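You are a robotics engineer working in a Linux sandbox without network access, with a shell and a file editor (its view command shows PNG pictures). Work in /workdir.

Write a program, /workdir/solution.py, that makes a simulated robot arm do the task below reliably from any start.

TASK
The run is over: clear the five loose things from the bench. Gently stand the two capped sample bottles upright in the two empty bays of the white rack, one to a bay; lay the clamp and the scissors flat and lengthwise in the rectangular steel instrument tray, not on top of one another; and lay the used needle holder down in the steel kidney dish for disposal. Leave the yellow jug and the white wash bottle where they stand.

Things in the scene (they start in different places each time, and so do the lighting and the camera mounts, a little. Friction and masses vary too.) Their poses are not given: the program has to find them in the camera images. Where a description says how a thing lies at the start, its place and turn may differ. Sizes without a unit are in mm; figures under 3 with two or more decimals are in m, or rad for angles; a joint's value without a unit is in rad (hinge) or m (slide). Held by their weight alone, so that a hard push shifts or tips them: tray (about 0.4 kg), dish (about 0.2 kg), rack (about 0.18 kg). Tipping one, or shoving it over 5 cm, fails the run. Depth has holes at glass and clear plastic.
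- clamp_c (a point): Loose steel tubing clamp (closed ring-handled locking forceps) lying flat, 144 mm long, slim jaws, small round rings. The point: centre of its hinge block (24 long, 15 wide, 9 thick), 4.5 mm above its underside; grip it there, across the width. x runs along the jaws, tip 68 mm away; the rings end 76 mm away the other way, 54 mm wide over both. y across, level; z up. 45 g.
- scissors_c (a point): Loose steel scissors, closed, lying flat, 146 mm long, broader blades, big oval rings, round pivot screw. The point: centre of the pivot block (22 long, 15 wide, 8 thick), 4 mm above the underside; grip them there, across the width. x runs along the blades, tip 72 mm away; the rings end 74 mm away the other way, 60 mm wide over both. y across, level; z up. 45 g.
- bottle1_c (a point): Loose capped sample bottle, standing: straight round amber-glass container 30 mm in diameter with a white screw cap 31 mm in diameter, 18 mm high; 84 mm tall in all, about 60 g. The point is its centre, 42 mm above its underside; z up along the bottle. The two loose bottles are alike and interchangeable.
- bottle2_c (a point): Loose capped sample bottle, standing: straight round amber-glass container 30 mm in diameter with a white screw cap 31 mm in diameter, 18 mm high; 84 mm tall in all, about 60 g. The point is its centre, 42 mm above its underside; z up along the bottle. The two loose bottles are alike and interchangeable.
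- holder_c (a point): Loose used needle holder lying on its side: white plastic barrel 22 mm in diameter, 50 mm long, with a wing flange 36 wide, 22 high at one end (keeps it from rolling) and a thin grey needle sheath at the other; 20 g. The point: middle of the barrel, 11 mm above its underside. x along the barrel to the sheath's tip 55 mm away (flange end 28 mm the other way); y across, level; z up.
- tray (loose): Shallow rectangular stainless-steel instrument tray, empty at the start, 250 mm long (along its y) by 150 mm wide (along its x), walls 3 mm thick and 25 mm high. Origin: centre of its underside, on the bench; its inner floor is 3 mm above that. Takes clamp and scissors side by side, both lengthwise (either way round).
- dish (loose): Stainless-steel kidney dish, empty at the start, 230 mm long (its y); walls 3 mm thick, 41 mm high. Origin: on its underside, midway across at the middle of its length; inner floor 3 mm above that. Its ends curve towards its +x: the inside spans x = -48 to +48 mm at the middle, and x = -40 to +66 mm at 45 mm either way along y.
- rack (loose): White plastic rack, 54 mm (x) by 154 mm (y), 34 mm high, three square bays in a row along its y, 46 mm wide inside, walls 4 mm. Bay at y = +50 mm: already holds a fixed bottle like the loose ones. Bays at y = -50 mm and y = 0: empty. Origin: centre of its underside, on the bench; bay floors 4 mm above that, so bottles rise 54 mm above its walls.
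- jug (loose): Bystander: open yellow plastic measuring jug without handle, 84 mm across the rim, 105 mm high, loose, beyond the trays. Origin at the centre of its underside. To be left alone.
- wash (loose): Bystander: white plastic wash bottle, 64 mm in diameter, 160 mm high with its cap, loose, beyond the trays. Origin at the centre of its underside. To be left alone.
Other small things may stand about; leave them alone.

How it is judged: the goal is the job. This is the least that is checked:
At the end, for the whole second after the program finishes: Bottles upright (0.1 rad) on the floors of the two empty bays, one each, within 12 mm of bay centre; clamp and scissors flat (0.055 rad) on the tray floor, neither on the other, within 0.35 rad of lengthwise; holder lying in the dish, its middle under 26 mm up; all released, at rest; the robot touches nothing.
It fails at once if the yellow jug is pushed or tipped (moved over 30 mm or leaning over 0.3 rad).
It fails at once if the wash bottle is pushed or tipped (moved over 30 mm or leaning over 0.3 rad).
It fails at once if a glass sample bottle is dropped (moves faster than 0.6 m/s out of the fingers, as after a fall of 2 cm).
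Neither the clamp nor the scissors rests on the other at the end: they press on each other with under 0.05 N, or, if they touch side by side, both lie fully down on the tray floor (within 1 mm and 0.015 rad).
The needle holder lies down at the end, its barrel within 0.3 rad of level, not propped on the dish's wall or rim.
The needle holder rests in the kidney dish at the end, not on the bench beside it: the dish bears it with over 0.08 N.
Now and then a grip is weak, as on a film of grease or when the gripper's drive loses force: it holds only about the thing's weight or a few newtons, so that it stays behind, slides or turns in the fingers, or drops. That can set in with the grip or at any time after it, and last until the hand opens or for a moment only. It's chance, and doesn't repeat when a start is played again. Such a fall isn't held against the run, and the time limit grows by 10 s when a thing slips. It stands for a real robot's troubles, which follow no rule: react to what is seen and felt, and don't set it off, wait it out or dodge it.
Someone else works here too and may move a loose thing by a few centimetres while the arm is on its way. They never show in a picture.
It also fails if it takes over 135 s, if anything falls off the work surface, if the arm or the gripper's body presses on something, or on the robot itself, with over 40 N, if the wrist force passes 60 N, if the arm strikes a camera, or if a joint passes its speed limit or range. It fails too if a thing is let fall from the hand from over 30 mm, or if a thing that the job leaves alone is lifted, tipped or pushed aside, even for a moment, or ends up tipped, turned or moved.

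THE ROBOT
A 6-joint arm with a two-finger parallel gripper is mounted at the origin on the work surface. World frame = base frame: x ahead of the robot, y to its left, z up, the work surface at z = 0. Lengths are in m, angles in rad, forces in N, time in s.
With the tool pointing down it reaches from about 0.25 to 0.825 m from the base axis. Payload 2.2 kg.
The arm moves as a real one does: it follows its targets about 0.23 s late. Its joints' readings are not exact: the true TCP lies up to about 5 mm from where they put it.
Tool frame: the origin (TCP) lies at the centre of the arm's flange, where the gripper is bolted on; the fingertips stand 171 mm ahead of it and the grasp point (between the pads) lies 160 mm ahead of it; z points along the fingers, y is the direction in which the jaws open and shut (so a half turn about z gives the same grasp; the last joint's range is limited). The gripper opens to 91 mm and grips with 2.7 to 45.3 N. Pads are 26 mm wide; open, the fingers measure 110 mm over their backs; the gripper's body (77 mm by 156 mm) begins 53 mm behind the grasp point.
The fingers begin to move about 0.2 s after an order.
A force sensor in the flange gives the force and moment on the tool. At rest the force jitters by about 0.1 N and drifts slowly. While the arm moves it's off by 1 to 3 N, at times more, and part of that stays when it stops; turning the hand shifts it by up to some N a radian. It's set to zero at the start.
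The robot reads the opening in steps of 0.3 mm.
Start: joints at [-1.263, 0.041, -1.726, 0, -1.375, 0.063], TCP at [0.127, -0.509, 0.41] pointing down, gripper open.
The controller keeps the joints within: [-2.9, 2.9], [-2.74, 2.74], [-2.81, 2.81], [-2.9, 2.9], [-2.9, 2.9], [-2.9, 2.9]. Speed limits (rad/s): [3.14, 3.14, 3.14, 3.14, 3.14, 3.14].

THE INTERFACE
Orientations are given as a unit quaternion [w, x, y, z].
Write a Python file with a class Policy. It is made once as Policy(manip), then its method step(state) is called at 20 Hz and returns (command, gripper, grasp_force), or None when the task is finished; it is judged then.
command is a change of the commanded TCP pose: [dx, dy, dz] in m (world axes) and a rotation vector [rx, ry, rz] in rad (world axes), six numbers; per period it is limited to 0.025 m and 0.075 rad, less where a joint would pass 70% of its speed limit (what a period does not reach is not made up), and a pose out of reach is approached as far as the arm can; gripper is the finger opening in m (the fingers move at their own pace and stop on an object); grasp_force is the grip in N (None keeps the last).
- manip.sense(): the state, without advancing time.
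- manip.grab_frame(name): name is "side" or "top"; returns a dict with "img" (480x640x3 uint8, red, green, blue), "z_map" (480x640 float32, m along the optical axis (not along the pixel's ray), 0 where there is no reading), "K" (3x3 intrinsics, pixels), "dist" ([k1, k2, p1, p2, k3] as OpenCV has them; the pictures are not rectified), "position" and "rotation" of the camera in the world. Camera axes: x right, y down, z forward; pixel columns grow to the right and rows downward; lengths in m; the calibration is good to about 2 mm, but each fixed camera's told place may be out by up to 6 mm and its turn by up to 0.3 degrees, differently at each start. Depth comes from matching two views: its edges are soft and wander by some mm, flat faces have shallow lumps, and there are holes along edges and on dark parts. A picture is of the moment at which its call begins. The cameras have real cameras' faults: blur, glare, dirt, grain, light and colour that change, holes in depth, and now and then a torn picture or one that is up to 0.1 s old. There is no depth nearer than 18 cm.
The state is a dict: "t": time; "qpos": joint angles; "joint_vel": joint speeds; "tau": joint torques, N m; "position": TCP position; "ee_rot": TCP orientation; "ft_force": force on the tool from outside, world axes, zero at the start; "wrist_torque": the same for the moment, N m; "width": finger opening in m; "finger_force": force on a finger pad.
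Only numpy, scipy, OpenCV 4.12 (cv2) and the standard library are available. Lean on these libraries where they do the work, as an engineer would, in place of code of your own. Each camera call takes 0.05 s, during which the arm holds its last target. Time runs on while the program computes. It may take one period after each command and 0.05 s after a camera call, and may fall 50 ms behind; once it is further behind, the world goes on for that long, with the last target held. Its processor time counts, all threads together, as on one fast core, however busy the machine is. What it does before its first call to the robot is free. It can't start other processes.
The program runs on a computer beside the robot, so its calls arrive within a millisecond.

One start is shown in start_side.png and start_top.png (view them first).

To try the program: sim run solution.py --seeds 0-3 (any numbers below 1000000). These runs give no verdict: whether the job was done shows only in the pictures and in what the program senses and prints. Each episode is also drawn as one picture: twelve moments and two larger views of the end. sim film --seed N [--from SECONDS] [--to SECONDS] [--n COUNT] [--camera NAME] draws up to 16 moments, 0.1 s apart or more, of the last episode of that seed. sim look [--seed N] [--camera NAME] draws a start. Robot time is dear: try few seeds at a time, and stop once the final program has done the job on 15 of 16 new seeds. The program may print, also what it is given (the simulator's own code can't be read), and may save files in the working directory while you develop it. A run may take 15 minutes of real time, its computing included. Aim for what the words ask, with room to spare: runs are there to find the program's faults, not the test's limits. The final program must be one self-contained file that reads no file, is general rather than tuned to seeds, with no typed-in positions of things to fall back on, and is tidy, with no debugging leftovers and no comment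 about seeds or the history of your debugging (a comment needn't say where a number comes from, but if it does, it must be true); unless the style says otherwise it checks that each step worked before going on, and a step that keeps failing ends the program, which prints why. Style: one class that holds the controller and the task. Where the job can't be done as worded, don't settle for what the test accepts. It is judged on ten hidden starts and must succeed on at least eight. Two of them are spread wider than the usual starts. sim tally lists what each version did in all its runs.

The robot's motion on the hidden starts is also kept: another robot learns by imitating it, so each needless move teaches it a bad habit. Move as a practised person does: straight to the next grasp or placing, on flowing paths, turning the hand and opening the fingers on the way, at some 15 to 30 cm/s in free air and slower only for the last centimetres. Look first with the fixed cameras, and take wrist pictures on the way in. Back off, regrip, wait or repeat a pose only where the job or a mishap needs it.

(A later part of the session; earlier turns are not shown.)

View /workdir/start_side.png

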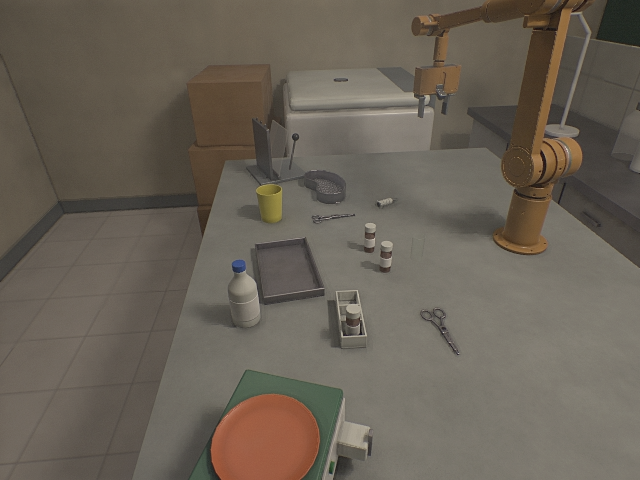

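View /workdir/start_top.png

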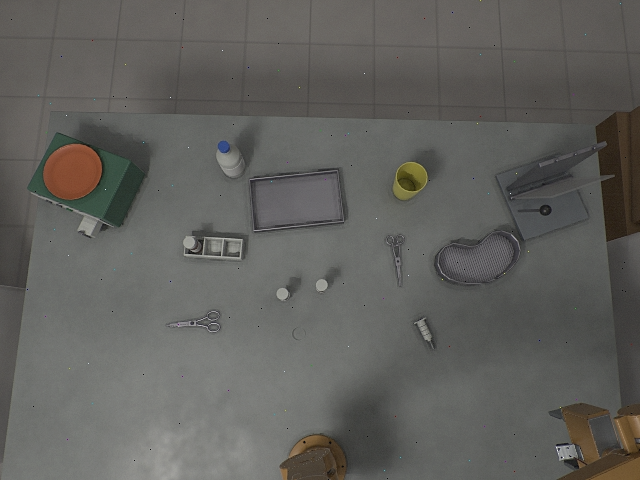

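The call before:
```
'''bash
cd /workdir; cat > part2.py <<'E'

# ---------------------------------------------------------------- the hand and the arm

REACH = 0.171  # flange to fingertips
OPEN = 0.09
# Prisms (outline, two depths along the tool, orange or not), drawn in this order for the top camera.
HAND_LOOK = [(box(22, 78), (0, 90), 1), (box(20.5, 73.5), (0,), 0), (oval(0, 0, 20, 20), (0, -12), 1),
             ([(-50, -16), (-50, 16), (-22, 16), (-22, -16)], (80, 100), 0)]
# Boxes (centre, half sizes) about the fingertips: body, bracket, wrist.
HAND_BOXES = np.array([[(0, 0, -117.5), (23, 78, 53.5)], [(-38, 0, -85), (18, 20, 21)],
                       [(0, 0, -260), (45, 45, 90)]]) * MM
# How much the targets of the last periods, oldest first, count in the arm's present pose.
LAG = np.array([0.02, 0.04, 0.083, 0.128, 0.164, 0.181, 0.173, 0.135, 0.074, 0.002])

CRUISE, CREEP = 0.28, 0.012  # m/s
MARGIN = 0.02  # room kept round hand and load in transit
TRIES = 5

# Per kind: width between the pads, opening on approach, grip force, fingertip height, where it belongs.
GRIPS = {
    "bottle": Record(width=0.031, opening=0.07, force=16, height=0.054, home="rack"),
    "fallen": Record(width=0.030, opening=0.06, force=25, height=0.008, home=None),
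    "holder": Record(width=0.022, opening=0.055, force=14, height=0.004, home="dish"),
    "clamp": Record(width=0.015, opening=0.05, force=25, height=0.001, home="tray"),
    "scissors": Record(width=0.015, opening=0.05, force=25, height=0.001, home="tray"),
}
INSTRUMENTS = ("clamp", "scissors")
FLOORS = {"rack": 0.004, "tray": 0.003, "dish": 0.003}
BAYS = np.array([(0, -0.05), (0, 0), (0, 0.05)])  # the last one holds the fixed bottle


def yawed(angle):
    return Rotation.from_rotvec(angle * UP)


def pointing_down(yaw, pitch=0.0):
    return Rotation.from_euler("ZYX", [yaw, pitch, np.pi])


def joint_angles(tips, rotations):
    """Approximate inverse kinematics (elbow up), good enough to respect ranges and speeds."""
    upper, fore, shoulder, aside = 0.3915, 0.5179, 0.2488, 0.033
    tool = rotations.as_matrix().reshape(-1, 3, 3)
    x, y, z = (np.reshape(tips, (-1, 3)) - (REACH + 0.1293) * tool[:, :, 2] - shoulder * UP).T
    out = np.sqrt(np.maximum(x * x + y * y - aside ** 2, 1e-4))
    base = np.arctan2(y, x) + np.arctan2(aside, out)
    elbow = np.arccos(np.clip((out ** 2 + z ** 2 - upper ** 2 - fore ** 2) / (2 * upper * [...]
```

View /workdir/pics/p.png

```text
[-1.263  0.042 -1.727  0.    -1.375  0.063] [[-1.263  0.041 -1.727  0.    -1.375  0.063]]
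[-0.424  0.344 -1.615 -0.002 -1.178  0.893] [[-0.424  0.344 -1.615 -0.002 -1.178  0.893]]
[ 0.058  0.362 -1.593  0.    -1.184 -0.043] [[ 0.058  0.362 -1.593  0.    -1.184 -0.043]]
[ 0.527  0.289 -1.687  0.002 -1.166 -0.921] [[ 0.527  0.289 -1.687  0.002 -1.166 -0.921]]
[ 0.874 -0.133 -2.132 -0.001 -1.133  0.573] [[ 0.874 -0.133 -2.132 -0.001 -1.134  0.574]]
[ 0.92   0.008 -2.258 -0.001 -0.878  0.62 ] [[ 0.92   0.007 -2.258 -0.001 -0.878  0.621]]
[ 0.844 -0.292 -2.202 -0.405 -0.653  0.614] [[ 0.854 -0.292 -2.169 -0.396 -0.688  0.607]]
[ 0.699 -0.227 -2.054  0.348 -0.919 -0.758] [[ 0.705 -0.227 -2.083  0.353 -0.89  -0.762]]
seed 0 True 1.05 966
  tray     [ 0.664 -0.231  2.938] 0.71 (array([-1.,  8., 13.]), 0.59) 
  dish     [0.492 0.406 0.119] 0.84 (array([-2.,  7., 23.]), 0.87) 
  rack     [0.597 0.096 5.93 ] 0.64 (array([-2.,  7., 33.]), 0.42) 
  bottle   [ 0.367 -0.263  0.   ] 0.78 (array([ 4., 13.,  0.]), 0.55) open 0.070 room 0.050 site [ 0.    -0.05  -0.039] room 0.024 cost 0.04 dt 0.024
  bottle   [0.342 0.343 0.   ] 0.72 (array([-3., -2.,  0.]), 0.65) open 0.070 room 0.050 site [ 0.    -0.05  -0.039] room 0.024 cost 0.04 dt 0.020
  holder   [0.491 0.179 3.326] 0.94 (array([ -2.,  10., 205.]), 0.91) open 0.055 room 0.048 site [ 0.003  0.013 -1.571] room 0.019 cost 0.19 dt 0.011
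  scissors [ 0.46  -0.034  0.543] 0.51 (array([-7., 11., 35.]), 0.42) open 0.050 room 0.050 site [ 0.03   0.    -1.571] room 0.019 cost 0.09 dt 0.021
  clamp    [ 0.49  -0.225  3.733] 0.51 (array([ -3.,  15., -75.]), 0.47) open 0.050 room 0.050 site [-0.03   0.     1.571] room 0.019 cost 0.08 dt 0.021
bottle 0.03437185287475586
seed 1 True 0.95 960
  tray     [0.615 0.269 0.182] 0.66 (array([ 6.,  4., -6.]), 0.79) 
  dish     [ 0.611 -0.315  6.214] 0.77 (array([ 4.,  8., 42.]), 0.49) 
  rack     [ 0.711 -0.053  0.028] 0.59 (array([  5.,   2., -17.]), 0.34) 
  bottle   [0.447 0.364 0.   ] 0.80 None open 0.070 room 0.041 site [ 0.    -0.05  -0.028] room 0.024 cost 0.00 dt 0.024
  bottle   [ 0.402 -0.254  0.   ] 0.70 (array([ 7., 16.,  0.]), 0.57) open 0.070 room 0.050 site [ 0.    -0.05  -0.028] room 0.024 cost 0.00 dt 0.021
  holder   [0.402 0.188 4.667] 0.95 (array([ 7.,  4., 15.]), 0.96) open 0.055 room 0.050 site [ 0.003  0.013 -1.571] room 0.019 cost 0.00 dt 0.011
  scissors [ 0.503 -0.036  6.127] 0.41 (array([  6.,  12., -12.]), 0.45) open 0.050 room 0.050 site [ 0.03   0.    -1.571] room 0.019 cost 0.14 dt 0.020
  clamp    [ 0.422 -0.327  3.298] 0.38 (array([  12.,   17., -207.]), 0.31) open 0.050 room -0.017 site [-0.03   0.     1.571] room 0.019 cost 0.20 dt 0.021
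bottle 0.030363798141479492
seed 2 True 0.90 923
  tray     [0.649 0.022 2.985] 0.69 (array([4., 8., 3.]), 0.65) 
  dish     [0.583 0.361 6.006] 0.76 (array([ 4.,  8., 19.]), 0.87) 
  rack     [ 0.47  -0.422  6.038] 0.63 (array([ 8., 21., 33.]), 0.33) 
  bottle   [ 0.382 -0.308  0.   ] 0.75 (array([ 7., 14.,  0.]), 0.55) open 0.070 room 0.050 site [ 0.    -0.05  -0.148] room 0.024 cost 0.04 dt 0.021
  bottle   [0.545 0.109 0.   ] 0.64 (array([ 7., 11.,  0.]), 0.7) open 0.070 room 0.029 site [ 0.    -0.05  -0.148] room 0.024 cost 0.04 dt 0.020
  holder   [0.481 0.048 4.967] 0.92 (array([  4.,  11., -68.]), 0.91) open 0.055 room 0.005 site [ 0.003 -0.017 -1.571] room 0.020 cost 0.08 dt 0.010
  scissors [0.413 0.39  2.257] 0.59 (array([ 2.,  3., -6.]), 0.65) open 0.050 room 0.050 site [-0.03   0.    -1.571] room 0.019 cost 0.09 dt 0.020
  clamp    [ 0.502 -0.178  3.403] 0.45 (array([  2.,  17., -63.]), 0.38) open 0.050 room 0.050 site [-0.03   0.     1.571] room 0.019 cost 0.13 dt 0.020
bottle 0.028670310974121094
seed 3 True 0.90 970
  tray     [0.636 0.276 0.023] 0.68 (array([-2., 11., 19.]), 0.75) 
  dish     [ 0.555 -0.355  6.09 ] 0.83 (array([-1., 16., 34.]), 0.45) 
  rack     [ 0.619 -0.126  0.011] 0.64 (array([-3.,  9.,  0.]), 0.32) 
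  bottle   [ 0.488 -0.139  0.   ] 0.73 (array([ 5., 20.,  0.]), 0.57) open 0.070 room 0.050 site [ 0.    -0.05  -0.011] room 0.024 cost 0.00 dt 0.021
  bottle   [0.408 0.167 0.   ] 0.72 (array([ 3., 15.,  0.]), 0.72) open 0.070 room 0.050 site [ 0.    -0.05  -0.011] room 0.024 cost 0.00 dt 0.020
  holder   [0.501 0.061 0.931] 0.96 (array([ -8.,   5., -61.]), 0.87) open 0.055 room 0.050 site [ 0.003 -0.013  1.571] room 0.019 cost 0.04 dt 0.010
  scissors [ 0.427 -0.387  4.929] 0.37 (array([ -4.,  -5., -35.]), 0.47) open 0.050 room 0.024 site [-0.03   0.    -1.571] room 0.019 cost 0.02 dt 0.022
  clamp    [0.371 0.215 3.908] 0.37 (array([-1.,  6., 12.]), 0.72) open 0.050 room -0.021 site [-0.03   0.    -1.571] room 0.019 cost 0.09 dt 0.024
scissors 0.030499696731567383
   0.0 s  cannot find the clamp
seed 4 False 0.66 0
  tray     [0.707 0.064 2.966] 0.71 None 
  dish     [0.45  0.444 6.087] 0.79 None 
  rack     [ 0.543 -0.349 -0.022] 0.63 None 
  bottle   [0.503 0.104 0.   ] 0.87 None open 0.070 room 0.050 site [ 0.    -0.05   0.022] room 0.024 cost 0.00 dt 0.016
  bottle   [ 0.451 -0.057  0.   ] 0.80 None open 0.070 room 0.050 site [ 0.    -0.05   0.022] room 0.024 cost 0.00 dt 0.016
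  holder   [0.434 0.189 3.519] 0.96 None open 0.055 room 0.013 site [ 0.003  0.013 -1.571] room 0.019 cost 0.11 dt 0.008
  scissors [ 0.55  -0.026  5.217] 0.40 None open 0.050 room 0.008 site [-0.03   0.     1.571] room 0.019 cost 0.07 dt 0.018
bottle 0.015774250030517578
seed 5 True 0.82 972
  tray     [ 0.561 -0.359  3.049] 0.69 (array([ 6., 13., 26.]), 0.33) 
  dish     [0.608 0.069 5.991] 0.81 (array([ 2.,  8., 54.]), 0.68) 
  rack     [0.566 0.251 6.088] 0.61 (array([1., 7., 0.]), 0.39) 
  bottle   [ 0.511 -0.155  0.   ] 0.83 None open 0.070 room 0.050 site [ 0.     0.    -0.198] room 0.022 cost 0.04 dt 0.020
  bottle   [0.421 0.062 0.   ] 0.72 (array([ 8., 14.,  0.]), 0.68) open 0.070 room 0.018 site [ 0.     0.    -0.198] room 0.022 cost 0.04 dt 0.019
  holder   [ 0.406 -0.265  4.589] 0.98 (array([ 3., 16., 76.]), 0.85) open 0.055 room 0.050 site [ 0.003  0.013 -1.571] room 0.019 cost 0.01 dt 0.010
  scissors [0.506 0.064 1.172] 0.37 (array([ 2.,  9., 76.]), 0.52) open 0.050 room -0.002 site [-0.03   0.    -1.571] room 0.019 cost 0.03 dt 0.019
  clamp    [0.348 0.379 0.449] 0.57 (array([-3., -1., 12.]), 0.76) open 0.050 room 0.050 site [-0.03   0.    -1.571] room 0.019 cost 0.11 dt 0.019
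holder 0.027915239334106445
seed 6 True 0.82 937
  tray     [ 0.663 -0.243 -0.045] 0.71 (array([-0.,  9.,  3.]), 0.44) 
  dish     [0.645 0.114 6.183] 0.79 (array([ 2., 10., -4.]), 0.73) 
  rack     [0.513 0.404 0.245] 0.61 (array([  4.,   8., -11.]), 0.57) 
  bottle   [0.41  0.294 0.   ] 0.80 (array([3., 4., 0.]), 0.72) open 0.070 room 0.050 site [ 0.    -0.05  -0.245] room 0.024 cost 0.00 dt 0.021
  bottle   [0.517 0.099 0.   ] 0.74 (array([ 4., 13.,  0.]), 0.69) open 0.070 room 0.033 site [ 0.    -0.05  -0.245] room 0.024 cost 0.00 dt 0.022
  holder   [ 0.493 -0.043  4.259] 0.96 (array([ 1.,  8., 98.]), 0.81) open 0.055 room 0.050 site [ 0.003  0.013 -1.571] room 0.019 cost 0.03 dt 0.012
  scissors [0.416 0.161 3.809] 0.32 (array([ 8.,  9., 23.]), 0.62) open 0.050 room 0.023 site [-0.03   0.    -1.571] room 0.019 cost 0.09 dt 0.027
  clamp    [ 0.378 -0.248  4.295] 0.51 (array([ -8., -12.,  -6.]), 0.56) open 0.050 room 0.050 site [-0.03   0.    -1.571] room 0.019 cost 0.03 dt 0.024
clamp 0.029520511627197266
seed 7 True 0.88 945
  tray     [ 0.488 -0.309  3.033] 0.73 (array([  8.,   6., -13.]), 0.4) 
  dish     [0.56  0.395 0.192] 0.85 (array([  9.,  14., -23.]), 0.85) 
  rack     [ 0.676 -0.069  6.136] 0.60 (array([ 8., 11., 11.]), 0.38) 
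  bottle   [ 0.512 -0.098  0.   ] 0.84 (array([11., 13.,  0.]), 0.6) open 0.070 room 0.050 site [ 0.    -0.05   0.148] room 0.024 cost 0.00 dt 0.022
  bottle   [0.516 0.106 0.   ] 0.82 (array([8., 4., 0.]), 0.74) open 0.070 room 0.050 site [ 0.    -0.05   0.148] room 0.024 cost 0.00 dt 0.023
  holder   [ 0.326 -0.39   1.618] 0.97 (array([15., -3., 45.]), 0.71) open 0.055 room 0.040 site [ 0.003 -0.013  1.571] room 0.019 cost 0.01 dt 0.012
  scissors [0.535 0.179 0.195] 0.52 (array([ 5.,  9., -6.]), 0.56) open 0.050 room -0.004 site [-0.03   0.    -1.571] room 0.019 cost 0.15 dt 0.023
  clamp    [0.317 0.391 1.24 ] 0.48 (array([  5.,   1., -12.]), 0.67) open 0.050 room 0.050 site [-0.03   0.    -1.571] room 0.019 cost 0.02 dt 0.022
holder 0.03211236000061035
seed 8 True 0.84 944
  tray     [0.69  0.023 0.112] 0.71 (array([-1.,  8.,  6.]), 0.55) 
  dish     [ 0.564 -0.365  6.206] 0.83 (array([ -1.,  11., -50.]), 0.38) 
  rack     [0.467 0.368 6.108] 0.62 (array([  0.,   6., -11.]), 0.6) 
  bottle   [ 0.396 -0.169  0.   ] 0.83 (array([ 4., 19.,  0.]), 0.65) open 0.070 room 0.050 site [ 0.    -0.05  -0.217] room 0.024 cost 0.04 dt 0.033
  bottle   [0.338 0.362 0.   ] 0.72 (array([2., 4., 0.]), 0.7) open 0.070 room 0.050 site [ 0.    -0.05  -0.217] room 0.024 cost 0.04 dt 0.028
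  holder   [ 0.382  0.229 -0.038] 0.96 (array([ 0.,  6., -8.]), 0.94) open 0.055 room 0.046 site [ 0.003 -0.013  1.571] room 0.019 cost 0.19 dt 0.016
  scissors [ 0.499 -0.055  5.354] 0.57 (array([-1.,  4.,  0.]), 0.52) open 0.050 room 0.050 site [-0.03   0.    -1.571] room 0.019 cost 0.05 dt 0.022
  clamp    [ 0.415 -0.33   0.555] 0.60 (array([ -3.,  -7., -29.]), 0.45) open 0.050 room 0.045 site [0.03  0.    1.571] room 0.019 cost 0.13 dt 0.022
bottle 0.030277013778686523
seed 9 True 0.85 987
  tray     [ 0.59  -0.265  0.108] 0.67 (array([ 4.,  3., 23.]), 0.46) 
  dish     [0.522 0.419 0.246] 0.82 (array([0., 7., 8.]), 0.89) 
  rack     [0.602 0.061 5.971] 0.61 (array([-0.,  2., 11.]), 0.43) 
  bottle   [ 0.548 -0.1    0.   ] 0.66 (array([ 3., 12.,  0.]), 0.58) open 0.070 room 0.042 site [ 0.    -0.05  -0.081] room 0.022 cost 0.04 dt 0.020
  bottle   [0.283 0.334 0.   ] 0.65 (array([-2., -5.,  0.]), 0.72) open 0.070 room 0.020 site [ 0.    -0.05  -0.081] room 0.022 cost 0.04 dt 0.020
  holder   [ 0.394 -0.251  1.594] 0.95 (array([  6.,  -4., 167.]), 0.8) open 0.055 room 0.050 site [ 0.003 -0.043  1.571] room 0.007 cost 2.74 dt 0.010
  scissors [0.513 0.235 5.609] 0.56 (array([-1., -0., 23.]), 0.64) open 0.050 room 0.025 site [-0.03   0.    -1.571] room 0.019 cost 0.08 dt 0.021
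  clamp    [0.505 0.063 4.856] 0.46 (array([-0., -1., 17.]), 0.66) open 0.050 room 0.012 site [-0.03   0.    -1.571] room 0.019 cost 0.00 dt 0.020
holder 0.027707576751708984
seed 10 True 0.82 949
  tray     [ 0.512 -0.393  3.007] 0.64 (array([  3.,  10., -10.]), 0.43) 
  dish     [0.45  0.405 0.201] 0.82 (array([ 1., 16.,  4.]), 0.87) 
  rack     [ 0.666 -0.072  6.163] 0.61 (array([ 3., 16., 67.]), 0.34) 
  bottle   [ 0.369 -0.274  0.   ] 0.84 (array([2., 8., 0.]), 0.58) open 0.070 room 0.049 site [ 0.   -0.05  0.12] room 0.024 cost 0.00 dt 0.021
  bottle   [ 0.434 -0.091  0.   ] 0.81 (array([ 4., 16.,  0.]), 0.56) open 0.070 room 0.050 site [ 0.   -0.05  0.12] room 0.024 cost 0.00 dt 0.020
  holder   [ 0.423  0.208 -0.   ] 0.93 (array([ -1.,  15., -53.]), 0.85) open 0.055 room 0.035 site [ 0.003  0.013 -1.571] room 0.019 cost 0.17 dt 0.010
  scissors [0.338 0.27  4.949] 0.46 (array([-2.,  8., -0.]), 0.64) open 0.050 room 0.039 site [-0.03   0.     1.571] room 0.019 cost 0.03 dt 0.019
  clamp    [0.522 0.108 1.677] 0.39 (array([  3.,   5., -29.]), 0.65) open 0.050 room 0.050 site [-0.03   0.    -1.571] room 0.019 cost 0.02 dt 0.020
bottle 0.03269219398498535
seed 11 True 0.80 1147
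  tray     [ 0.568 -0.096  2.962] 0.64 (array([10.,  3., -3.]), 0.54) 
  dish     [ 0.599 -0.38   6.056] 0.82 (array([12.,  7., 54.]), 0.45) 
  rack     [0.428 0.441 0.011] 0.62 (array([13.,  3., -6.]), 0.61) 
  bottle   [ 0.425 -0.239  0.   ] 0.80 (array([11., 15.,  0.]), 0.56) open 0.070 room 0.036 site [ 0.    -0.05  -0.011] room 0.024 cost 0.00 dt 0.021
  bottle   [0.454 0.156 0.   ] 0.69 (array([10., -2.,  0.]), 0.64) open 0.070 room 0.050 site [ 0.    -0.05  -0.011] room 0.024 cost 0.00 dt 0.021
  holder   [0.536 0.238 0.4  ] 0.95 (array([  9.,   4., -98.]), 0.91) open 0.055 room 0.042 site [ 0.003 -0.013  1.571] room 0.019 cost 0.10 dt 0.010
  scissors [ 0.442 -0.354  5.568] 0.56 None open 0.050 room 0.026 site [ 0.03  -0.032 -1.571] room -0.006 cost 6.45 dt 0.021
  clamp    [ 0.411 -0.098  1.446] 0.56 (array([15., 13., 12.]), 0.62) open 0.050 room -0.016 site [ 0.03  -0.032 -1.571] room -0.006 cost 5.89 dt 0.020
bottle 0.032697200775146484
```

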